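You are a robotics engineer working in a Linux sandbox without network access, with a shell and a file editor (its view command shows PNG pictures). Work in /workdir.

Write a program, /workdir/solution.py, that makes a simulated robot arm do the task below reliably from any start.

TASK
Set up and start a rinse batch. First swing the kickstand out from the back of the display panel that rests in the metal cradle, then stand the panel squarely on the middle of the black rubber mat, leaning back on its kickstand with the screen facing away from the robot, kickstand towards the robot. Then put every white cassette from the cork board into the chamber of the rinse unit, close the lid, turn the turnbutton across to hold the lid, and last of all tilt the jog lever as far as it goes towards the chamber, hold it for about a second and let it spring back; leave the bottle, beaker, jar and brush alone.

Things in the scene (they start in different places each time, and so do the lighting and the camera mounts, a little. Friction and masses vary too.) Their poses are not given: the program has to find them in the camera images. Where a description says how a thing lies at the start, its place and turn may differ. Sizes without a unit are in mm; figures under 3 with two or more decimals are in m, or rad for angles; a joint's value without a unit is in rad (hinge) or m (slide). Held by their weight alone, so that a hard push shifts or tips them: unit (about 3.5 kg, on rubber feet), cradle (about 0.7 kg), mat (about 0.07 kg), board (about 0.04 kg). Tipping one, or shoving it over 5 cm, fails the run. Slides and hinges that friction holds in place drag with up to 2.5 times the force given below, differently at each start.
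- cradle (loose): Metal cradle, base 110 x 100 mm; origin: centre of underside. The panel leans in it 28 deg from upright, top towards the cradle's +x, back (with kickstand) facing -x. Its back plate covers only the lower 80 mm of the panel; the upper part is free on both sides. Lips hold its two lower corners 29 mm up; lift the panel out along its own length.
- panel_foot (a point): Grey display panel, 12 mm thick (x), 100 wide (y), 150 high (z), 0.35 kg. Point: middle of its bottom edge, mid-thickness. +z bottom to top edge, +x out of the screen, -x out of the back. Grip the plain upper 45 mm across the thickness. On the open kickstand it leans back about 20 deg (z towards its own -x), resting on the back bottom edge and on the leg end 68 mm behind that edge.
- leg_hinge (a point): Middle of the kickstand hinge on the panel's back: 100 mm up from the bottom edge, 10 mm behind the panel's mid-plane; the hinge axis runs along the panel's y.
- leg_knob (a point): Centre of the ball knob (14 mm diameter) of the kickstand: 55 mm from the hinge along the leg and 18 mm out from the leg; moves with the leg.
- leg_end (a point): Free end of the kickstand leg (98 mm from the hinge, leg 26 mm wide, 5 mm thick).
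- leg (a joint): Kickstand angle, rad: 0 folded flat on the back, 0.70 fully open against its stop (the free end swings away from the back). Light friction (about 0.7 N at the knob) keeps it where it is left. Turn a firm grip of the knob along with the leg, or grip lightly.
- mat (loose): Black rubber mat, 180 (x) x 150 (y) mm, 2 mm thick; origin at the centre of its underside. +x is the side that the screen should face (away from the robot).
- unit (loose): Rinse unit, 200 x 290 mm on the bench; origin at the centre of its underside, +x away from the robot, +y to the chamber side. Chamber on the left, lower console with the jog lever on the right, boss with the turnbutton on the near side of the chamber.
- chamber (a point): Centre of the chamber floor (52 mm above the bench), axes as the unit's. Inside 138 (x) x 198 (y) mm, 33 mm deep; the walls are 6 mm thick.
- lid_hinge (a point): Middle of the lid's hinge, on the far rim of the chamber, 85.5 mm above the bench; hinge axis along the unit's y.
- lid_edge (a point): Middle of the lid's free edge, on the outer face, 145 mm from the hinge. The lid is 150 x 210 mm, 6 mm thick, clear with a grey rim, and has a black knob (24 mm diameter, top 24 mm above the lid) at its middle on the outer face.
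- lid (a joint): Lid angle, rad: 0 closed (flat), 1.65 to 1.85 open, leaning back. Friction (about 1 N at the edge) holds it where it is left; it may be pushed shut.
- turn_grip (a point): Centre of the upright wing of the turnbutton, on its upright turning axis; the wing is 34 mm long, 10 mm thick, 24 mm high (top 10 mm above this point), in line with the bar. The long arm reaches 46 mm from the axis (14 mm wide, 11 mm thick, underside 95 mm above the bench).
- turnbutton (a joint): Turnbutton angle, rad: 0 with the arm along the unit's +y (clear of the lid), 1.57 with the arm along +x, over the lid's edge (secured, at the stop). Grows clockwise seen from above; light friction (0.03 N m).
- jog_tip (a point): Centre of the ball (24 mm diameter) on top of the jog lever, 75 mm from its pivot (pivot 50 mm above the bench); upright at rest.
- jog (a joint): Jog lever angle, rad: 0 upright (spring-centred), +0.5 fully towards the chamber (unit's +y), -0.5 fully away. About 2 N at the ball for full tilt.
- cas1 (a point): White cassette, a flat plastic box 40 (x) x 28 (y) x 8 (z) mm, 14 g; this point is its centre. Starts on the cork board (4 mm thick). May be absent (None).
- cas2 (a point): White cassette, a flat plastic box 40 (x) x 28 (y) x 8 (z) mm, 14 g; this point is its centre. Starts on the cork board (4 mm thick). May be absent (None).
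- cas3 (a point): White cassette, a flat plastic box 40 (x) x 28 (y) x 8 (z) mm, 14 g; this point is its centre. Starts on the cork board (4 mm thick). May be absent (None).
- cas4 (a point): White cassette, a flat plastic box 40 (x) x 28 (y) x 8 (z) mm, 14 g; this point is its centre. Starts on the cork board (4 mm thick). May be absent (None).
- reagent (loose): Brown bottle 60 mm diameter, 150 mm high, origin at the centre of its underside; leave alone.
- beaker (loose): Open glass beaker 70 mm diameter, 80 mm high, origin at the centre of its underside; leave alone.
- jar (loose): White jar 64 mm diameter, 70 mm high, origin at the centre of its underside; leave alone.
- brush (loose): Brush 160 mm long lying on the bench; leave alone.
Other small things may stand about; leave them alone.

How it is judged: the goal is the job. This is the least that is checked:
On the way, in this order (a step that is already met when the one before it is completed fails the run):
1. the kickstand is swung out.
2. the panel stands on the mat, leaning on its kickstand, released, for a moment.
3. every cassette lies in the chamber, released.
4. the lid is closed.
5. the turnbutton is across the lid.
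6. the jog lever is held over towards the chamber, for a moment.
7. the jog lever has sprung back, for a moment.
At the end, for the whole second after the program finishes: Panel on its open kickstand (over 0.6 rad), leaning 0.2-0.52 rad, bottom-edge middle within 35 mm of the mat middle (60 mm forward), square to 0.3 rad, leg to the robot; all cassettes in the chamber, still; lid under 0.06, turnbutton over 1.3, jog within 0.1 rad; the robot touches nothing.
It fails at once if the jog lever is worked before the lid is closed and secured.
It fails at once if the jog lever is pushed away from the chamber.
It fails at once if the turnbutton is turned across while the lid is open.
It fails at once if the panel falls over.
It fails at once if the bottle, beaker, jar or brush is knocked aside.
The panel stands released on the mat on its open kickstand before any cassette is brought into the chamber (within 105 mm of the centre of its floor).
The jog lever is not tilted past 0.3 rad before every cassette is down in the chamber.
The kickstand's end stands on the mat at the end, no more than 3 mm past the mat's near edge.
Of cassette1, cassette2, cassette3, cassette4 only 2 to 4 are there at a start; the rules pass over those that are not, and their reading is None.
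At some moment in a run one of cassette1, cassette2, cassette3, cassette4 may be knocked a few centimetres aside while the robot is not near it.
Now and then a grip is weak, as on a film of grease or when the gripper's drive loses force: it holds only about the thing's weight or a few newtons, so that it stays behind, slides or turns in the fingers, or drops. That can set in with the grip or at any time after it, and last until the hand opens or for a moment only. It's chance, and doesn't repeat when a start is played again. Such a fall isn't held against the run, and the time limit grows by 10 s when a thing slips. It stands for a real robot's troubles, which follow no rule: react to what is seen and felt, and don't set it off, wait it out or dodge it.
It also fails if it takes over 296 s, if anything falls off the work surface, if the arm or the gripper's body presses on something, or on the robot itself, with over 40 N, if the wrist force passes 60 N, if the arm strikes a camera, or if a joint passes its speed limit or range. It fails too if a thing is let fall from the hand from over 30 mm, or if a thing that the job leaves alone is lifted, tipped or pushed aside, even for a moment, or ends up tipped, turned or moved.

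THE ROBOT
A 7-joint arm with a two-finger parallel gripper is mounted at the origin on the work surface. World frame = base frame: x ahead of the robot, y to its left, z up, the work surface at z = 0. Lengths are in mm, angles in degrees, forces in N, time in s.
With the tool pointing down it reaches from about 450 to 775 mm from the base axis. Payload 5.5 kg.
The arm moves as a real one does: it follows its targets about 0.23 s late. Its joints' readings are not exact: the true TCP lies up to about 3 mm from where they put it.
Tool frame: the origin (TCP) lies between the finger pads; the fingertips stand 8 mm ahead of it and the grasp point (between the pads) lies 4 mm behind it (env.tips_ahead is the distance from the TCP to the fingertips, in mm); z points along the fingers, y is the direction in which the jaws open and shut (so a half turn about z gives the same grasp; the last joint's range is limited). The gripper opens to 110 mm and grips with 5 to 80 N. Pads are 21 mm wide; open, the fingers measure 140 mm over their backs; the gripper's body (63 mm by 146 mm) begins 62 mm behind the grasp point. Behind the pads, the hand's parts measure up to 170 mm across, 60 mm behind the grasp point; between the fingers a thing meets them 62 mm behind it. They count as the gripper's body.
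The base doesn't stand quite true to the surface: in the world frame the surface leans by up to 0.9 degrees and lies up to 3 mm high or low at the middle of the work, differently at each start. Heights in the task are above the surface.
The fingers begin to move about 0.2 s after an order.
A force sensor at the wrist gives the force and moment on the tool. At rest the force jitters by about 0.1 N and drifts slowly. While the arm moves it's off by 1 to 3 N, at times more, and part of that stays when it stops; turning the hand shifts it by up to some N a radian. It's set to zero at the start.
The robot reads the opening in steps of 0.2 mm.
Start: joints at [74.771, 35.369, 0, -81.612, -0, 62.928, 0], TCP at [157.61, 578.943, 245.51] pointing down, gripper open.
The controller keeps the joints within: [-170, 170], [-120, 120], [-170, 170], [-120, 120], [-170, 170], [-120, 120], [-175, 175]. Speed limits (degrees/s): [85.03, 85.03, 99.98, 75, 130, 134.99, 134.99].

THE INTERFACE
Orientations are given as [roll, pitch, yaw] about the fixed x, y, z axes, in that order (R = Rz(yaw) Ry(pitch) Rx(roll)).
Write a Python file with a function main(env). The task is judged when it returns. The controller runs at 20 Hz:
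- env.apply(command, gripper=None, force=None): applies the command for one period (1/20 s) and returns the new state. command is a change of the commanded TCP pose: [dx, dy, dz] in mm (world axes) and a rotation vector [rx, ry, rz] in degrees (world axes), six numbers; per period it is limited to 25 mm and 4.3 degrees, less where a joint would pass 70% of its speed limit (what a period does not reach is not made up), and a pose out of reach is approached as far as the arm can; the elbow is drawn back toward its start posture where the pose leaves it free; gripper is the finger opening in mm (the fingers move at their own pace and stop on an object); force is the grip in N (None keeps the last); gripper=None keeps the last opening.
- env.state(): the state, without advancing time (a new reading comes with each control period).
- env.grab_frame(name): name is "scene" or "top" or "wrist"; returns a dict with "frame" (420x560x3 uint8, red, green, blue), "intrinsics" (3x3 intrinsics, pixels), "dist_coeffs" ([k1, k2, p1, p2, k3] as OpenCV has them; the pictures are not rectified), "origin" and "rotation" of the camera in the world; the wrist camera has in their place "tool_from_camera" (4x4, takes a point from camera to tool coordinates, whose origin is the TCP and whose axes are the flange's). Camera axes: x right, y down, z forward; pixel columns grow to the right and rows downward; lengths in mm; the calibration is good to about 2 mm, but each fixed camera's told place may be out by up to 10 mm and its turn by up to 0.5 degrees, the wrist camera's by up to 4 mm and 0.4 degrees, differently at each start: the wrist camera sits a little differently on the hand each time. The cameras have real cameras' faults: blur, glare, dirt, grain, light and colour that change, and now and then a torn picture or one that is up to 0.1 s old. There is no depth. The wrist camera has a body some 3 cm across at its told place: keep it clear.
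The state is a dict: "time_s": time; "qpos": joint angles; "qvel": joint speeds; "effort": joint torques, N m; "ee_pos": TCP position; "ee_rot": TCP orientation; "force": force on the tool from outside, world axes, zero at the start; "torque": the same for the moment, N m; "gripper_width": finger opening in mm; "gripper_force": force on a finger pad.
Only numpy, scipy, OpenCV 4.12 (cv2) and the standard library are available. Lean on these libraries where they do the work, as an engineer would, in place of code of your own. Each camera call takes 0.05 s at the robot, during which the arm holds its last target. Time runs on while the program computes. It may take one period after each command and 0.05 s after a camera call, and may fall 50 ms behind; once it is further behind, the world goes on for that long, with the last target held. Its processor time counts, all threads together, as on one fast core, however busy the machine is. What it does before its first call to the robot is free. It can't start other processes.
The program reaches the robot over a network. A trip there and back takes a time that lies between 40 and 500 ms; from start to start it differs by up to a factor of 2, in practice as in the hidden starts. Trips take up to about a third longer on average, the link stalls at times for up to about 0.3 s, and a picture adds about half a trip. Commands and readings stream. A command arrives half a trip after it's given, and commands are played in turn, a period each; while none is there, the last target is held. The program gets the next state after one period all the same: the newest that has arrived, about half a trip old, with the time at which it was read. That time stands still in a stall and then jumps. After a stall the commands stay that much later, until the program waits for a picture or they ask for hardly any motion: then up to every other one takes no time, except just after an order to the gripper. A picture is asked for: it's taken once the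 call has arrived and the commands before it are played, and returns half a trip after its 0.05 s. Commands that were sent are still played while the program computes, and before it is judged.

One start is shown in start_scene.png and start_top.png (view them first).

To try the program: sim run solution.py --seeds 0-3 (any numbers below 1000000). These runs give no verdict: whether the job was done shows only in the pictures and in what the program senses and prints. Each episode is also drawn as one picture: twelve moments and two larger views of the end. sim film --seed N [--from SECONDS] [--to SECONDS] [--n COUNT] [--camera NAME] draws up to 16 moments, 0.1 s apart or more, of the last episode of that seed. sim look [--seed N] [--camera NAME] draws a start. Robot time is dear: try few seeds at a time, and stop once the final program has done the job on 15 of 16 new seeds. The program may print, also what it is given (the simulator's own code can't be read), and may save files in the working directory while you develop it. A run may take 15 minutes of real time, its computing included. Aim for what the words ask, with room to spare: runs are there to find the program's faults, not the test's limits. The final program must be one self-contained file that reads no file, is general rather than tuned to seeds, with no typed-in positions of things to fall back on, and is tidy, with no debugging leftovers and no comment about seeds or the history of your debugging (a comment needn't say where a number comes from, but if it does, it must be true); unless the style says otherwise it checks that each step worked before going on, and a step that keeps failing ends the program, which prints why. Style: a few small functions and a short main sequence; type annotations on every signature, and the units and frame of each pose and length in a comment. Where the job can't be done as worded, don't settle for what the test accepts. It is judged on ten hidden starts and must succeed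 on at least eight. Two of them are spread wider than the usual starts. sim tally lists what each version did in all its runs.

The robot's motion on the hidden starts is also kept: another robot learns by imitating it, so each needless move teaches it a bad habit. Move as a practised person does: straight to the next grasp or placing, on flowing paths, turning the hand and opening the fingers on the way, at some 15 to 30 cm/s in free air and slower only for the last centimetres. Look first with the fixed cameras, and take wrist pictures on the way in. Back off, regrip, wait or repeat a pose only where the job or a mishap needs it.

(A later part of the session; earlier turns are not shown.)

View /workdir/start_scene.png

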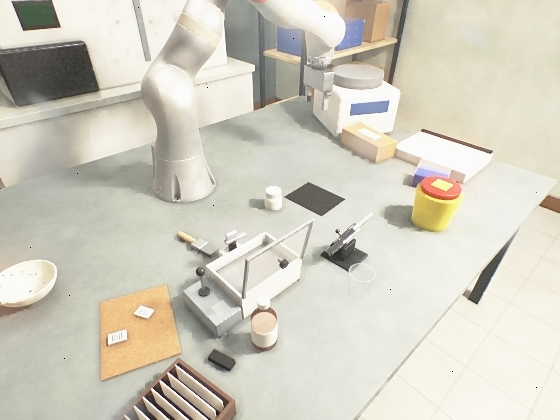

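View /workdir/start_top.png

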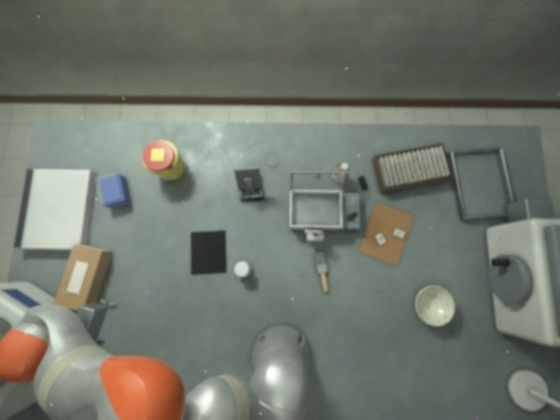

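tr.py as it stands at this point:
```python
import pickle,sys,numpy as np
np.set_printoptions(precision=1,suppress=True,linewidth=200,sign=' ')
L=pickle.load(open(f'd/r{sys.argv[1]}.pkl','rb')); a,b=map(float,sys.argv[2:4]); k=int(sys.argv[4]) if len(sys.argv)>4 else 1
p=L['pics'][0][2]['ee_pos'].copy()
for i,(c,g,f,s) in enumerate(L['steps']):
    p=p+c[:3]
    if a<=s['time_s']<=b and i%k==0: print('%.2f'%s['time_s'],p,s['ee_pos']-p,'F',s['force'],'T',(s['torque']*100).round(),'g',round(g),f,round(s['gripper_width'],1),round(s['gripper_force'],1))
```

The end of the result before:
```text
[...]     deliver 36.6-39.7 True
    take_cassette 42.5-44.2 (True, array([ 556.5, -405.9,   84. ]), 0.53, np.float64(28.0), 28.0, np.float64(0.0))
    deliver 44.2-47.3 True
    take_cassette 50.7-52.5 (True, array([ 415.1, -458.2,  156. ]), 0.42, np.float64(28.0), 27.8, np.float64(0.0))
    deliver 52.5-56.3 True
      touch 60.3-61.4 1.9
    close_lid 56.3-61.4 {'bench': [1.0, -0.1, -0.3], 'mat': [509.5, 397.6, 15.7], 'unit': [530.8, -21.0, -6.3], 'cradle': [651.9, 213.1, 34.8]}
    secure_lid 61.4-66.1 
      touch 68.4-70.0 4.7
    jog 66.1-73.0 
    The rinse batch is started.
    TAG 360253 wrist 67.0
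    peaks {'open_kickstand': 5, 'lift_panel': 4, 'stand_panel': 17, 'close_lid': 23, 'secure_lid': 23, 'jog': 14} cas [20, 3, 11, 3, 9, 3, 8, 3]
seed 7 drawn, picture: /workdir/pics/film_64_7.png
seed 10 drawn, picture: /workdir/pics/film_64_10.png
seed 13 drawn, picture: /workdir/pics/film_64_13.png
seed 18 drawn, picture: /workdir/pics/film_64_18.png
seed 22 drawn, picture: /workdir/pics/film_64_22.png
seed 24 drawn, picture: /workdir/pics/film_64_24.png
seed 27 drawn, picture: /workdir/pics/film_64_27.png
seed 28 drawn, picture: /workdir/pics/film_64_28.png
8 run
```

```bash
cd /workdir && sed -n 785,826p solution.py; echo ......; sed -n '/^def load_cassettes/,$p' solution.py; cat off.py
```

```bash
cd /workdir && python3 tr.py 24 35.6 37.4; echo; python3 tr.py 7 38.6 40; echo; python3 tr.py 27 36.5 46 2
```

View /workdir/pics/film_64_27.png

View /workdir/pics/film_64_10.png

```text
    look_closer(arm, world, "cradle")
    cradle, angle = world.pose("cradle"), LEG_FOLDED
    for _ in range(5):
        inward = at(frame(turn=(0, 0, world.values["cradle"][2])) @ frame(turn=(0, 28 + angle, 0)), (1, 0, 0))
        arm.via(knob_grip(cradle, angle, tilt, 16), NEAR, opening=44)
        if arm.move(knob_grip(cradle, angle, tilt), 30, resistance=4):
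            cradle = frame(arm.coords[:3] - knob_grip(cradle, angle, tilt)[:3, 3] - 5 * inward) @ cradle
            continue
        cradle = frame(centre_grip(arm, 14, 6)) @ cradle
        if not arm.holds(14):  # shut on nothing, or on the leg
            cradle = frame(inward * (5 if arm.width() < 14 else -7)) @ cradle
            arm.release(44)
            continue
        for step in np.linspace(angle, max(angle + 1, LEG_OPEN - 5), 5)[1:]:
            arm.via(knob_grip(cradle, step, tilt), SLOW)
        stopped = arm.move(knob_grip(cradle, LEG_OPEN + 14, tilt), 12, resistance=1.5, until=lambda: not arm.holds(14))
        held, risen = arm.holds(14), arm.state["ee_pos"][2] - knob_grip(cradle, 0, tilt)[2, 3]
        arm.release(44)
        if stopped and held:
            return cradle
        angle = np.clip(risen - 12, angle, LEG_OPEN - 4)  # the knob rises about 1 mm a degree
    raise StepFailed("the kickstand could not be swung out by its knob")


class PanelPlan(NamedTuple):
    """How to hold the panel and where to stand it."""
    grip: Frame  # tool pose, panel frame
    size: float  # mm between the fingers
    opening: float  # mm, before and after
    stand: Frame  # the panel's pose when it is let go


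def plan_panel(world: World, seat: Frame) -> PanelPlan:
    """The plainest grip that the arm reaches both at the cradle (`seat`: the panel's pose) and at
    the mat: across the thickness, rolled sideways if need be, or else across the width."""
    grips = [(abs(roll), frame((0, 0, 122), (roll, 0, 0)) @ hand((0, 0, 0), 90), 12, 56) for roll in range(-30, 31, 10)]
    grips += [(100 + abs(tilt) / 2, hand((0, 0, 118), 0, tilt), 100, 110) for tilt in range(-30, 11, 2)]
    stands = [(4 * (18 - lean) + ahead - 16,
               world.pose("mat") @ frame((ahead, 0, 2), (0, -lean, 0)) @ frame((6, 0, 0)))
              for lean in (18, 14, 10, 6) for ahead in (16, 28, 38)]  # back edge `ahead` mm past the middle

    for (_, grip, size, opening), (_, stand) in sorted(product(grips, stands), key=lambda pair: pair[0][0] + pair[1][0]):
......
def load_cassettes(arm: Arm, world: World, start: dict[str, View]) -> None:
    """Put every cassette from the board into the chamber."""
    bare = {camera: bare_board(world, view) for camera, view in start.items()}
    seen = cassettes_by_board(world, start["scene"], bare["scene"], 0.08, 0)
    clutter = clutter_map(world, start["top"])
    least = max((c.score for c in seen), default=0) / 2
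    slots = list(np.linspace(66, -66, min(sum(c.score > least for c in seen), 4)))
    if not slots:
        raise StepFailed("no cassette was found on the board")

    def look() -> list[Cassette]:
        return cassettes_by_board(world, take_view(arm, "scene"), bare["scene"], least, 45)[:len(slots)]

    lying, misses, calibrated = look(), 0, False
    fell_by_chamber = 0  # cassettes lost so near the chamber that they may lie anywhere in it
    x, y, _ = at(np.linalg.inv(world.pose("unit")), arm.state["ee_pos"])
    arm.via(world.pose("unit") @ hand((min(x, -50), min(y, 260), 215), 90), blend=120)
    while slots:
        if misses > 7:
            raise StepFailed("the cassettes keep being missed or dropped")
        stray = not lying
        lying = lying or find_stray(arm, world, bare)
        if not lying:
            if len(slots) > fell_by_chamber:
                raise StepFailed("a cassette has gone missing")
            return
        pick = plan_pick(world, lying, lying, clutter)
        hover_over(arm, pick)
        if not calibrated:
            look_closer(arm, world, "board")
            calibrated = True
        if not stray:
            lying = look()
            still_there = [c for c in lying if np.linalg.norm(c.spot[:2] - pick.cassette.spot[:2]) < 15]
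            if not still_there:
                misses += 1
                continue
            pick = plan_pick(world, still_there, lying, clutter)
        if take_cassette(arm, world, pick) and deliver(arm, world, slots[0]):
            slots.pop(0)
        else:
            misses += 1
            fell_by_chamber += np.linalg.norm(arm.state["ee_pos"][:2] - world.values["unit"][:2]) < 170
            arm.release(pick.size + JAW_GAP)
            arm.move(raised(arm, pick.grasp[2, 3] + 60))
            arm.settle()
        lying = look() if slots else []


# ---------------------------------------------------------------- the lid, turnbutton and jog lever

def close_lid(arm: Arm, world: World) -> None:
    """Reach behind the lid with the fingers shut, sweep it down and press it onto the rim."""
    unit, side = world.pose("unit"), 45  # mm along the unit's y: beside the lid's knob

    def pusher(edge: Vector, tilt: float) -> Frame:
        """Tool pose with the fingertips' near edge at `edge` (mm, unit frame)."""
        return unit @ frame(edge, (0, tilt, 0)) @ hand((FINGER, 0, TIPS), 90)

    arm.via(unit @ hand((-10, side / 2, 262), 90), blend=60, opening=0)
    arm.via(pusher((142, side, 262), -12), blend=28)
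    arm.via(pusher((142, side, 200), -12), 170, blend=20)
    for angle in (88, 72, 56, 40, 24, 10):
        arm.via(pusher(on_lid(angle, (-115, side, 6)), min(0, (40 - angle) / 4)), 170)
    shut = pusher(on_lid(0, (-115, side, 6)), 0)
    if arm.move(frame((0, 0, 3.5)) @ shut, SLOW, resistance=12):
        raise StepFailed("something is in the way of the lid")
    if arm.touch((0, 0, -1), 10, 1.6, 3) is None:
        raise StepFailed("the lid was not felt to close")
    arm.via(frame((0, 0, 55)) @ shut, 200, blend=25)


def secure_lid(arm: Arm, world: World) -> None:
    """Turn the turnbutton across. It is there when its wing lies flat between the pads."""
    unit = world.pose("unit")
    for heading in (83, 45, 45):  # degrees, unit frame: the wing at rest, or left anywhere on its way
        arm.via(unit @ hand(WING + (0, 0, 42), heading), 200, blend=15, opening=42)
        if arm.move(unit @ hand(WING + (0, 0, 3), heading), 70, resistance=7):
            raise StepFailed("the fingers ran into the turnbutton")
        arm.pinch(10, 10)
        arm.twist(-2 - heading)
        arm.wait(0.4)
        secured = 8 < arm.width() < 13
        arm.release(42)
        arm.via(unit @ hand(WING + (0, 0, 48), -2), 200, blend=20)
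        if secured:
            return
    raise StepFailed("the turnbutton would not turn across the lid")


def jog(arm: Arm, world: World) -> None:
    """Push the jog lever to its stop with the back of a finger, hold it, and let it come back."""
    unit = world.pose("unit")

    def pusher(angle: float, back: float, up: float = 0) -> Frame:
        """Tool pose `back` mm short of the ball at that lever angle (degrees), raised by `up` mm."""
        x, y, _ = jog_tip(angle)
        return unit @ hand((x, y - 12 - FINGER - back, 118 + up))

    arm.via(pusher(0, 14, 48), blend=20, opening=0)
    arm.via(pusher(0, 14), 150, blend=10)
    arm.move(pusher(JOG_FULL, 3), 60, resistance=8)
    if arm.touch(unit[:3, 1], 14, 2, -0.2) is None:
        raise StepFailed("the jog lever's stop was not felt")
    arm.wait(1.0)
    arm.via(pusher(0, 14), 70, blend=8)
    arm.move(pusher(0, 25, 90))
    arm.settle()
    view = take_view(arm, "scene")
    upright, tilted = (match(view, [ball(jog_tip(a), 12)], world.camera(view) @ unit, [], 2) for a in (0, JOG_FULL))
    if upright.score < tilted.score:
        raise StepFailed("the jog lever did not spring back")


def main(env: Any) -> None:
    """Do the job, or print why it could not be done."""
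    cv2.setNumThreads(0)
    arm, world = Arm(env), World()
    try:
        start_views = survey(arm, world)
        cradle = open_kickstand(arm, world)
        stand_panel(arm, world, cradle)
        load_cassettes(arm, world, start_views)
        close_lid(arm, world)
        secure_lid(arm, world)
        jog(arm, world)
        print("The rinse batch is started.")
    except StepFailed as failure:
        print(f"Stopped: {failure}.")
from solution import *
import pickle,time,sys
np.set_printoptions(precision=1,suppress=True,linewidth=200)
class Env:
    def __init__(s,d): s.d=d; s.k={}
    def state(s): return s.d['state']
    def grab_frame(s,n):
        fs=[s.d[n]['frame']]+[f for k,f in s.d.get('more',[]) if k==n]; i=s.k.get(n,0); s.k[n]=i+1
        return dict(s.d[n],frame=fs[i%len(fs)])
if __name__=='__main__':
  cv2.setNumThreads(0)
  for s in range(32):
    a=Arm(Env(pickle.load(open(f'd/s{s}.pkl','rb')))); w=World(); t=time.time(); V=survey(a,w); t=time.time()-t
    sc=see_things(w,V.values(),list(SHAPES),0)
    t1=time.time();cs=cassettes_by_board(w,V["scene"],bare_board(w,V["scene"]),.08,0); t1=time.time()-t1
    try: p=plan_panel(w,w.pose('cradle')@SEAT); p=(p.size,to_coords(p.grip)[3:5],to_coords(np.linalg.inv(w.pose('mat'))@p.stand@DOWN)[[0,4]])
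    except StepFailed as e: p=e
    print(s,'%.1f %.2f'%(t,t1),w.values['cradle'],w.values['mat'],[round(v) for v in sc.values()],[round(c.score,2) for c in cs],*np.atleast_1d(np.array(p,object)))
```

```text
35.61 [ 564.7 -227.1   15.2] [ 0.  -0.1 13.8] F [-0.3 -0.1  0.3] T [-1.  1. -0.] g 41 12 41.0 0.0
35.66 [ 564.7 -227.1   13.5] [ 0.  -0.  13.2] F [ 0.3 -0.  -0.4] T [-2.  1. -0.] g 41 12 41.0 0.0
35.70 [ 564.7 -227.1   12.3] [ 0.  -0.  12.3] F [ 0.1  0.6 -0. ] T [-1.  1.  0.] g 41 12 41.0 0.0
35.75 [ 564.7 -227.1   12.3] [ 0.1 -0.  10.1] F [ 0.4  0.3  0.8] T [-1.  0. -0.] g 41 12 41.0 0.0
35.80 [ 564.7 -227.1   12.3] [ 0.  -0.   7.8] F [ 0.1 -0.   0.3] T [-1.  1.  1.] g 37 12 41.0 0.0
35.86 [ 564.7 -227.1   12.3] [ 0.  -0.   5.5] F [-0.  -0.2  0.3] T [-1.  1.  0.] g 33 12 41.0 0.0
35.91 [ 564.7 -227.1   12.3] [ 0.  -0.   3.9] F [-0.  -0.   0.4] T [-1.  1. -0.] g 29 12 41.0 0.0
35.95 [ 564.7 -227.1   12.3] [ 0.   0.   2.8] F [ 0.   0.2 -0.1] T [-2.  1.  0.] g 25 12 41.0 0.0
35.99 [ 564.7 -227.1   12.3] [-0. -0.  2.] F [ 0.   0.2 -0.1] T [-1.  1. -0.] g 21 12 41.0 0.0
36.05 [ 564.7 -227.1   12.3] [ 0.   0.   1.2] F [ 0.2  0.4 -0.2] T [-1.  1.  1.] g 0 12 39.9 0.0
36.10 [ 564.7 -227.1   12.3] [-0.  -0.   0.8] F [ 0.   0.3 -0.2] T [-1.  1.  1.] g 0 12 37.0 0.0
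36.15 [ 564.7 -227.1   12.3] [ 0.  -0.   0.5] F [ 0.3  0.5  0. ] T [-1.  0.  0.] g 0 12 33.2 0.0
36.20 [ 564.7 -227.1   12.3] [ 0.  -0.   0.3] F [ 0.1  0.3  0.1] T [-1. -1.  1.] g 0 12 29.3 0.1
36.25 [ 564.7 -227.1   12.3] [ 0.   0.   0.3] F [-0.9  0.8  4.8] T [  9.  24.   1.] g 0 12 27.8 12.0
36.29 [ 564.7 -227.1   12.3] [ 0.1  0.   0.2] F [-1.7  0.9  6.2] T [ 14.  35.   1.] g 0 12 27.8 12.0
36.36 [ 564.7 -227.1   12.3] [ 0.  -0.   0.2] F [-2.3  1.2  7.8] T [ 19.  47.   0.] g 0 12 27.8 12.0
36.41 [ 564.7 -227.1   14.1] [ 0.  -0.  -1.7] F [ 0.3  0.4  0.5] T [-1.  2.  1.] g 0 12 28.0 5.1
36.45 [ 564.7 -227.1   16.4] [ 0.1 -0.  -4. ] F [ 0.2  0.3  0.1] T [-2. -1.  0.] g 0 12 28.0 1.3
36.49 [ 564.7 -227.1   21.3] [ 0.1 -0.  -9. ] F [ 0.1  0.4 -0.1] T [-1. -0. -0.] g 0 12 28.0 0.8
36.55 [ 564.7 -227.1   28.3] [ -0.   -0.  -15.8] F [ 0.2  0.5 -0.6] T [-1.  0.  0.] g 0 12 28.0 0.7
36.61 [ 564.7 -227.1   37.3] [ -0.   0. -24.] F [ 0.7  0.4 -0.7] T [-2.  1.  0.] g 0 12 28.0 0.7
36.65 [ 564.7 -227.1   48.3] [ -0.1  -0.  -33.8] F [ 0.6 -0.  -1.5] T [-2.  1.  1.] g 0 12 28.0 0.7
36.70 [ 564.7 -227.1   61.3] [ -0.1   0.  -44.2] F [ 0.1 -0.3 -1.7] T [-2.  1.  0.] g 0 12 28.0 0.7
36.75 [ 564.7 -227.1   75.3] [ -0.1   0.  -54.3] F [ 0.6 -0.2 -2.1] T [-2.  2. -0.] g 0 12 15.5 0.0
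36.81 [ 564.7 -227.1   75.3] [ -0.    0.  -47.6] F [ 0.6 -0.3 -1.5] T [-2.  1. -0.] g 41 12 4.5 0.0
36.86 [ 564.7 -227.1   75.3] [  0.   -0.  -40.1] F [ 0.3  0.  -1.9] T [-2.  2.  0.] g 41 12 1.6 0.0
36.90 [ 564.7 -227.1   75.3] [  0.1  -0.1 -32.6] F [-0.5  0.1  0.2] T [-1.  2.  1.] g 41 12 0.7 0.0
36.90 [ 564.7 -227.1   75.3] [  0.1  -0.1 -32.6] F [-0.5  0.1  0.2] T [-1.  2.  1.] g 41 12 0.7 0.0
37.00 [ 564.7 -227.1   75.3] [  0.5  -0.2 -16.6] F [ 0.5 -0.1  2.4] T [-2. -0. -0.] g 41 12 0.4 0.0
37.05 [ 564.7 -227.1   75.3] [  0.5  -0.1 -11.4] F [ 0.7  0.1  1.6] T [-1.  1.  0.] g 41 12 2.0 0.0
37.10 [ 564.7 -227.1   75.3] [ 0.4 -0.1 -7.7] F [ 0.8 -0.1  1.4] T [-1.  1.  0.] g 41 12 14.8 0.0
37.15 [ 564.7 -227.1   75.3] [ 0.3 -0.1 -5.2] F [ 0.6 -0.4  1.4] T [-2.  1.  0.] g 41 12 30.7 0.0
37.20 [ 564.7 -227.1   75.3] [ 0.2 -0.1 -3.4] F [ 0.5  0.1  0.3] T [-1.  1. -0.] g 41 12 37.4 0.0
37.26 [ 564.7 -227.1   75.3] [ 0.2 -0.1 -2.2] F [ 0.   0.4  0.1] T [-2.  1.  1.] g 41 12 39.9 0.0
37.30 [ 564.7 -227.1   75.3] [ 0.1 -0.1 -1.5] F [-0.1  0.3  0. ] T [-1.  2.  1.] g 41 12 40.5 0.0
37.35 [ 564.7 -227.1   75.3] [ 0.1 -0.  -1. ] F [ 0.   0.1  0.1] T [-2.  1.  0.] g 41 12 40.8 0.0
37.40 [ 564.7 -227.1   75.3] [ 0.1 -0.  -0.7] F [ 0.1 -0.1 -0.2] T [-2.  1.  0.] g 41 12 41.0 0.0

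38.60 [ 421.4 -277.9   12.2] [-0.1 -0.  11.8] F [ 0.2 -0.8  0.1] T [-3.  0.  1.] g 41 12 41.0 0.0
38.65 [ 421.4 -277.9   12.1] [-0. -0. 10.] F [ 0.  -0.8  0.5] T [-3. -1.  1.] g 41 12 41.0 0.0
38.70 [ 421.4 -277.9   12.1] [-0. -0.  8.] F [ 0.1 -0.9  0.5] T [-3. -1.  1.] g 37 12 41.0 0.0
38.74 [ 421.4 -277.9   12.1] [ 0.  -0.   6.5] F [ 0.4 -1.2  0.1] T [-3. -1.  1.] g 33 12 41.0 0.0
38.80 [ 421.4 -277.9   12.1] [-0.  -0.   4.5] F [-0.1 -0.8 -0.2] T [-4. -0.  1.] g 29 12 41.0 0.0
38.85 [ 421.4 -277.9   12.1] [-0.  -0.   3.1] F [-0.2 -0.7 -0. ] T [-3. -0.  1.] g 25 12 41.0 0.0
38.89 [ 421.4 -277.9   12.1] [-0.   0.   2.2] F [-0.4 -0.5 -0.3] T [-3.  0.  0.] g 21 12 41.0 0.0
38.95 [ 421.4 -277.9   12.1] [-0.  -0.   1.4] F [-0.4 -0.3 -0.4] T [-3. -0.  1.] g 0 12 41.0 0.0
38.99 [ 421.4 -277.9   12.1] [-0.  0.  1.] F [-0.4 -0.7 -0. ] T [-3. -0.  2.] g 0 12 39.0 0.0
39.05 [ 421.4 -277.9   12.1] [-0.   0.   0.6] F [-0.1 -0.7 -0. ] T [-3.  0.  0.] g 0 12 35.4 0.0
39.10 [ 421.4 -277.9   12.1] [-0.  -0.   0.4] F [-0.2 -0.4  0.1] T [-3. -0.  1.] g 0 12 31.6 0.0
39.15 [ 421.4 -277.9   12.1] [-0.   0.   0.3] F [-0.3 -0.1  2.1] T [ 4.  2.  1.] g 0 12 27.8 12.3
39.20 [ 421.4 -277.9   12.1] [ 0.   0.   0.2] F [-1.5  0.2  6.6] T [15. 25. -0.] g 0 12 27.8 12.0
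39.25 [ 421.4 -277.9   12.1] [ 0.  -0.   0.2] F [-1.9  0.4  8.3] T [20. 33. -1.] g 0 12 27.8 12.0
39.30 [ 421.4 -277.9   13.9] [-0.   0.  -1.7] F [-2.2  0.7  9.4] T [24. 39. -0.] g 0 12 27.8 12.0
39.35 [ 421.4 -277.9   16.2] [ 0. -0. -4.] F [-0.4 -0.5  0.2] T [-3.  0.  1.] g 0 12 28.0 2.9
39.40 [ 421.4 -277.9   21.2] [-0.  0. -9.] F [-0.2 -0.7  0.1] T [-4.  0.  1.] g 0 12 28.0 0.6
39.44 [ 421.4 -277.9   28.1] [ -0.   0. -16.] F [-0.2 -0.7 -0.3] T [-3. -1.  1.] g 0 12 28.0 0.5
39.49 [ 421.4 -277.9   37.1] [ -0.    0.  -24.6] F [-0.2 -0.7 -0.6] T [-3. -0.  0.] g 0 12 28.0 0.5
39.55 [ 421.4 -277.9   48.1] [ -0.    0.  -34.5] F [-0.4 -0.7 -1.1] T [-4. -0.  0.] g 0 12 28.0 0.5
39.60 [ 421.4 -277.9   61.1] [ -0.1   0.1 -45.6] F [-0.5 -1.1 -1.6] T [-4. -0.  0.] g 0 12 28.0 0.5
39.65 [ 421.4 -277.9   75.1] [ -0.1   0.1 -56.4] F [-0.7 -0.7 -0.7] T [-3.  0.  1.] g 0 12 21.3 0.0
39.70 [ 421.4 -277.9   89.1] [ -0.1   0.1 -65.7] F [-1.  -1.8 -1.2] T [-3. -0.  1.] g 0 12 7.4 0.0
39.75 [ 421.4 -277.9   89.1] [  0.1   0.1 -59.2] F [-1.1 -1.3 -1.2] T [-4. -0.  1.] g 41 12 2.7 0.0
39.80 [ 421.4 -277.9   89.1] [  0.2   0.  -51.1] F [-0.6 -1.9 -1.7] T [-3.  1.  1.] g 41 12 0.9 0.0
39.85 [ 421.4 -277.9   89.1] [  0.3  -0.1 -41.3] F [-0.9 -1.4 -1.2] T [-3. -0.  1.] g 41 12 0.4 0.0
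39.90 [ 421.4 -277.9   89.1] [  0.5  -0.2 -30.9] F [-0.5 -1.3  1.4] T [-4. -1.  1.] g 41 12 0.4 0.0
39.95 [ 421.4 -277.9   89.1] [  0.7  -0.3 -21.9] F [-0.5 -0.7  3.2] T [-4. -1.  1.] g 41 12 0.4 0.0
40.00 [ 421.4 -277.9   89.1] [  0.7  -0.3 -15.2] F [-0.  -1.4  2.2] T [-3. -1.  1.] g 41 12 0.4 0.0

36.52 [ 516.7 -332.2   12.9] [ 0.  -0.  -2.7] F [-5.6  3.6 18.8] T [ 59.  64.   5.] g 25 12 41.0 9.3
36.62 [ 516.7 -332.2   12.9] [-0.1 -0.  -2.6] F [-4.   2.8 10.4] T [ 42.  51.   4.] g 0 12 41.0 5.2
36.72 [ 516.7 -332.2   12.9] [-0.  -0.  -1.7] F [-0.   0.4  0.2] T [-1. -2. -1.] g 0 12 41.0 0.0
36.81 [ 516.7 -332.2   12.9] [-0.   0.  -0.9] F [-0.1 -0.1  0.2] T [-2. -1.  0.] g 0 12 38.8 0.0
36.92 [ 516.7 -332.2   12.9] [-0.  -0.  -0.4] F [-0.2  0.1 -0. ] T [-1.  0.  0.] g 0 12 33.4 9.8
37.01 [ 516.7 -332.2   12.9] [-0.  -0.  -0.2] F [-0.1  0.2  0.2] T [-1. -2. -1.] g 0 12 27.8 12.0
37.12 [ 516.7 -332.2   17. ] [ 0.  -0.  -4.1] F [-0.   0.1  0. ] T [-2. -1.  0.] g 0 12 28.0 1.6
37.22 [ 516.7 -332.2   28.9] [ -0.  -0. -16.] F [-0.1  0.2 -0.1] T [-2. -0.  0.] g 0 12 28.0 1.5
37.32 [ 516.7 -332.2   48.9] [ -0.  -0. -36.] F [-0.1  0.2 -0.1] T [-1. -1.  0.] g 0 12 28.0 1.5
37.42 [ 516.7 -332.2   75.9] [ -0.    0.  -62.4] F [-0.2  0.  -0.5] T [-2. -1. -0.] g 0 12 28.0 1.5
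37.52 [ 516.7 -332.2  103.9] [ -0.1   0.1 -87.2] F [-0.2  0.2 -1.6] T [-2. -0.  0.] g 0 12 28.0 1.5
37.53 [ 517.  -329.6  131.4] [  -0.5   -2.5 -113.7] F [-0.2  0.1 -1.4] T [-1. -1. -1.] g 0 12 28.0 1.5
37.53 [ 518.3 -318.9  153.2] [  -1.8  -13.2 -135.5] F [-0.2  0.1 -1.4] T [-1. -1. -1.] g 0 12 28.0 1.5
37.82 [ 520.8 -299.   166.4] [  -3.8  -33.4 -104.9] F [ 0.7  0.9 -0.6] T [-0.  1.  0.] g 0 12 28.0 1.5
37.92 [ 524.1 -272.   170.2] [ -6.9 -60.5 -86. ] F [ 0.1  0.7 -1.1] T [-3. -1. -0.] g 0 12 28.0 1.5
38.02 [ 527.5 -244.5  170.4] [-10.  -86.4 -62.5] F [-0.3 -0.2 -0. ] T [-9.  0. -0.] g 0 12 28.0 1.5
38.12 [ 530.9 -217.   170.5] [ -12.6 -107.9  -39.9] F [ 0.7 -1.9  1. ] T [-12.   2.  -0.] g 0 12 28.0 1.5
38.22 [ 534.3 -189.5  170.6] [ -14.3 -122.5  -21.9] F [-0.1 -2.1  2.5] T [-12.   1.  -0.] g 0 12 28.0 1.5
38.32 [ 537.7 -162.   170.7] [ -15.1 -130.2  -10.7] F [-1.6  0.2  1.5] T [-6.  1. -0.] g 0 12 28.0 1.5
38.42 [ 541.1 -134.5  170.8] [ -15.4 -133.8   -5. ] F [-0.4 -1.2  2.1] T [-4. -0.  0.] g 0 12 28.0 1.5
38.51 [ 544.5 -107.   170.9] [ -15.8 -137.5   -2.6] F [ 0.7  0.4  0.4] T [-3. -0. -0.] g 0 12 28.0 1.5
38.62 [547.9 -79.5 171.1] [ -15.5 -136.    -1.4] F [ 0.6  1.4  0.6] T [-2. -1. -0.] g 0 12 28.0 1.5
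38.72 [551.3 -52.  171.2] [ -15.5 -136.3   -0.9] F [-0.3  0.5 -0.3] T [-1. -1. -0.] g 0 12 28.0 1.5
38.82 [554.7 -24.5 171.3] [ -15.5 -136.5   -0.7] F [ 1.9  0.3  0.2] T [-0. -0. -0.] g 0 12 28.0 1.5
38.92 [ 558.1    3.   171.4] [ -15.6 -136.6   -0.6] F [ 0.1 -0.4  0.4] T [-1. -1.  0.] g 0 12 28.0 1.5
39.02 [ 561.5   30.5  171.5] [ -15.6 -136.7   -0.6] F [ 0.6 -0.7 -0.2] T [-1.  0.  0.] g 0 12 28.0 1.5
39.12 [ 564.9   54.1  167.9] [ -15.6 -132.8    3.2] F [-0.9  1.7 -0.1] T [-1.  0.  0.] g 0 12 28.0 1.5
39.22 [ 568.1   68.2  156.3] [ -15.4 -119.4   14.9] F [-0.2  0.3 -0.3] T [-1. -1. -0.] g 0 12 28.0 1.5
39.32 [ 570.8   73.8  139.6] [-14.7 -97.6  31.7] F [-0.4  0.3 -0.5] T [-0. -0. -1.] g 0 12 28.0 1.5
39.41 [ 573.1   74.5  121.8] [-13.8 -73.2  49.5] F [ 0.2  0.   0.5] T [ 2. -0.  0.] g 0 12 28.0 1.5
39.52 [ 575.3   74.6  104.1] [-12.4 -45.8  65.2] F [ 0.8  1.9  0.3] T [ 8. -2.  0.] g 0 12 28.0 1.5
39.62 [ 576.7   74.6   91.7] [-10.8 -26.   71. ] F [-1.1  0.6  0.7] T [10. -2.  1.] g 0 12 28.0 1.5
39.72 [ 577.    74.6   84.5] [ -8.3 -13.   66.9] F [-0.3  0.6  0.8] T [ 9. -1. -0.] g 0 12 28.0 1.5
39.82 [ 577.    74.6   77.5] [-5.8 -6.  59.1] F [-0.8  1.6 -0.8] T [ 6. -0. -0.] g 0 12 28.0 1.5
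39.92 [ 577.    74.6   74.2] [-3.6 -2.7 46.4] F [-1.   1.7 -0.7] T [ 3. -1.  0.] g 0 12 28.0 1.5
40.02 [ 577.    74.6   74.2] [-1.9 -1.1 32. ] F [-0.1  0.6 -1.6] T [ 1. -2. -1.] g 41 12 28.0 1.5
40.12 [ 577.    74.6   74.2] [-0.9 -0.5 20.8] F [ 0.2  1.3 -0.4] T [ 1. -1. -1.] g 41 12 28.0 1.5
40.22 [ 577.    74.6   74.2] [-0.4 -0.2 11.9] F [ 0.4  0.6 -0.5] T [ 0. -1. -1.] g 41 12 28.0 1.5
40.32 [ 577.    74.6   74.2] [-0.2 -0.1  5.9] F [ 0.8  0.3 -0.3] T [ 0. -0. -1.] g 41 12 28.0 1.5
40.42 [ 577.    74.6   74.2] [-0.1 -0.   2.7] F [ 0.   0.1 -0.3] T [ 0. -1. -1.] g 41 12 30.9 0.0
40.52 [ 577.    74.6   74.2] [-0.1 -0.   1.2] F [ 0.   0.1 -0.2] T [ 0. -1.  1.] g 41 12 39.9 0.0
40.62 [ 577.    74.6   74.2] [-0.   0.   0.5] F [-0.   0.4  0.2] T [ 0. -0.  0.] g 41 12 40.8 0.0
41.06 [ 576.8   70.4   74.5] [ 0.2  4.2 -0.2] F [-0.   0.4  0. ] T [ 0. -1.  0.] g 41 12 41.0 0.0
41.16 [ 576.4   60.3   75.1] [ 0.5 13.6 -0.8] F [-0.3  1.   0.1] T [ 3. -0. -0.] g 41 12 41.0 0.0
41.27 [ 575.7   42.5   76.1] [ 1.1 28.1 -1.6] F [ 0.3  1.7  0.2] T [ 7. -1.  0.] g 41 12 41.0 0.0
41.36 [ 574.7   18.6   77.5] [ 1.9 45.1 -2.6] F [ 0.3  1.   0.9] T [ 9. -0.  1.] g 41 12 41.0 0.0
41.46 [573.7  -6.4  79. ] [ 2.4 56.6 -3.3] F [-0.7  1.5  1. ] T [ 8. -1. -0.] g 41 12 41.0 0.0
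41.56 [572.7 -31.3  80.4] [ 3.  62.7 -3.7] F [ 1.   1.7  0.5] T [ 5. -2.  1.] g 41 12 41.0 0.0
41.66 [571.7 -56.2  81.9] [ 3.3 65.4 -3.8] F [-0.1  1.5 -0.2] T [ 3. -0. -0.] g 41 12 41.0 0.0
41.75 [570.7 -81.2  83.3] [ 3.6 68.7 -4. ] F [-0.2 -0.  -0.3] T [ 1. -1.  0.] g 41 12 41.0 0.0
41.86 [ 569.7 -106.1   84.8] [ 3.6 67.9 -4. ] F [-0.  -0.3 -1.4] T [ 0. -1.  0.] g 41 12 41.0 0.0
41.96 [ 568.7 -131.    86.3] [ 3.7 68.9 -4.1] F [-0.4  0.8 -0.7] T [-0. -1.  0.] g 41 12 41.0 0.0
42.07 [ 567.7 -156.    87.7] [ 3.2 68.8 -4.4] F [ -0.5   9.6 -12.6] T [ 225.   33.   26.] g 41 12 41.0 5.0
42.16 [ 566.7 -180.9   89.2] [ 3.3 70.6 -4.6] F [ -0.7  10.8 -11. ] T [ 237.   24.   27.] g 41 12 41.0 5.3
42.26 [ 565.7 -205.8   90.6] [ 3.4 70.8 -4.6] F [  0.1  11.1 -11.7] T [ 243.   21.   26.] g 41 12 41.0 5.3
42.36 [ 564.6 -230.8   92.1] [ 3.4 70.9 -4.7] F [  0.8  11.6 -11.9] T [ 244.   17.   24.] g 41 12 41.0 5.3
42.46 [ 563.6 -255.7   93.5] [ 3.4 71.  -4.7] F [ -0.7  11.5 -11.5] T [ 254.   10.   24.] g 41 12 41.0 5.4
42.57 [ 562.6 -280.6   95. ] [ 3.4 68.9 -4.6] F [  0.2  11.5 -10.3] T [ 252.    6.   22.] g 41 12 41.0 5.4
42.66 [ 561.6 -305.5   96.5] [ 3.5 71.1 -4.7] F [-2.3  8.2 -3.1] T [ 61.  22.   1.] g 41 12 41.0 0.8
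42.76 [ 560.6 -330.5   97.9] [ 4.  70.  -4.2] F [-1.5 -1.2  0.6] T [-3. -0. -0.] g 41 12 41.0 0.0
42.86 [ 559.6 -355.4   99.4] [ 3.9 69.8 -4.1] F [-0.4 -0.5  0.1] T [-1.  0. -1.] g 41 12 41.0 0.0
42.97 [ 558.7 -378.1  100.7] [ 3.8 65.5 -3.8] F [-2.  -0.2 -0.9] T [-1. -0.  0.] g 41 12 41.0 0.0
43.05 [ 558.  -393.7   98.8] [ 3.6 60.4 -0.8] F [-0.6 -1.7 -0.1] T [-2. -2. -1.] g 41 12 41.0 0.1
43.16 [ 557.7 -401.3   87.6] [  2.8  42.8  11.7] F [-0.4 -2.   0.6] T [-9.  1. -1.] g 41 12 41.0 0.0
43.27 [ 557.7 -402.2   70.3] [  1.7  23.6  27.5] F [-0.1 -1.3  0.6] T [-11.   0.   0.] g 41 12 41.0 0.0
43.36 [ 557.7 -402.2   59.8] [  1.2  12.3  31.7] F [-0.1 -1.3  1.4] T [-11.  -0.   0.] g 41 12 41.0 0.0
43.46 [ 557.7 -402.2   57.1] [  0.6   5.5  23.2] F [-0.4 -1.5 -0.3] T [-7.  1. -0.] g 41 12 41.0 0.0
43.79 [ 556.4 -400.4   58.1] [ 1.2 -1.5  1.1] F [-0.2  0.  -0.1] T [-3. -0. -0.] g 41 12 41.0 0.0
43.90 [ 553.1 -395.6   60.8] [ 4.3 -6.1 -2.6] F [-0.3 -0.7 -0.2] T [-4. -1.  1.] g 41 12 41.0 0.0
43.99 [ 547.5 -387.4   65.3] [  9.1 -13.1  -7. ] F [-0.  -0.4 -0.3] T [-5. -1.  0.] g 41 12 41.0 0.0
44.09 [ 539.8 -376.3   71.5] [ 14.6 -21.1 -11.6] F [ 0.  -1.4 -0.9] T [-7. -2.  1.] g 41 12 41.0 0.0
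44.20 [ 531.8 -364.7   77.9] [ 18.1 -26.1 -14.4] F [-0.3 -0.7 -2.6] T [-6. -3.  1.] g 41 12 41.0 0.0
44.29 [ 523.9 -353.2   84.3] [ 20.7 -29.7 -16.4] F [-0.3 -0.1 -0.5] T [-5. -1.  1.] g 41 12 41.0 0.0
44.39 [ 515.9 -341.7   90.6] [ 21.9 -31.  -17.2] F [ 0.3 -1.  -0.3] T [-4.  0.  1.] g 41 12 41.0 0.0
44.49 [ 508.8 -331.3   96.4] [ 21.6 -30.5 -16.8] F [-1.4  0.  -0.8] T [-3. -0.  0.] g 41 12 41.0 0.0
44.59 [ 503.9 -324.2   98.1] [ 18.8 -26.5 -12.4] F [-1.6  0.3  0.5] T [-2.  2.  0.] g 41 12 41.0 0.0
44.69 [ 501.2 -320.4   90. ] [ 14.3 -19.9   1.4] F [-1.3  0.4  0.1] T [-13.  -3.  -2.] g 41 12 41.0 0.3
44.79 [ 500.8 -319.7   73. ] [  8.8 -12.   21.2] F [-0.6 -0.8  1.4] T [-18.  -8.  -5.] g 41 12 41.0 0.5
44.90 [ 500.8 -319.7   61.5] [ 4.4 -5.9 28.7] F [-2.3 -1.6  4.2] T [-29.  28.   1.] g 41 12 41.0 1.8
44.99 [ 500.8 -319.7   57.8] [ 2.2 -3.1 23.6] F [-2.2 -0.7  0.9] T [-20.  28.   3.] g 41 12 41.0 0.8
45.33 [ 501.  -319.8   53.8] [ 0.  -0.1  6.4] F [-0.7  1.4  8. ] T [ 58. -22.   6.] g 41 12 41.0 0.5
```

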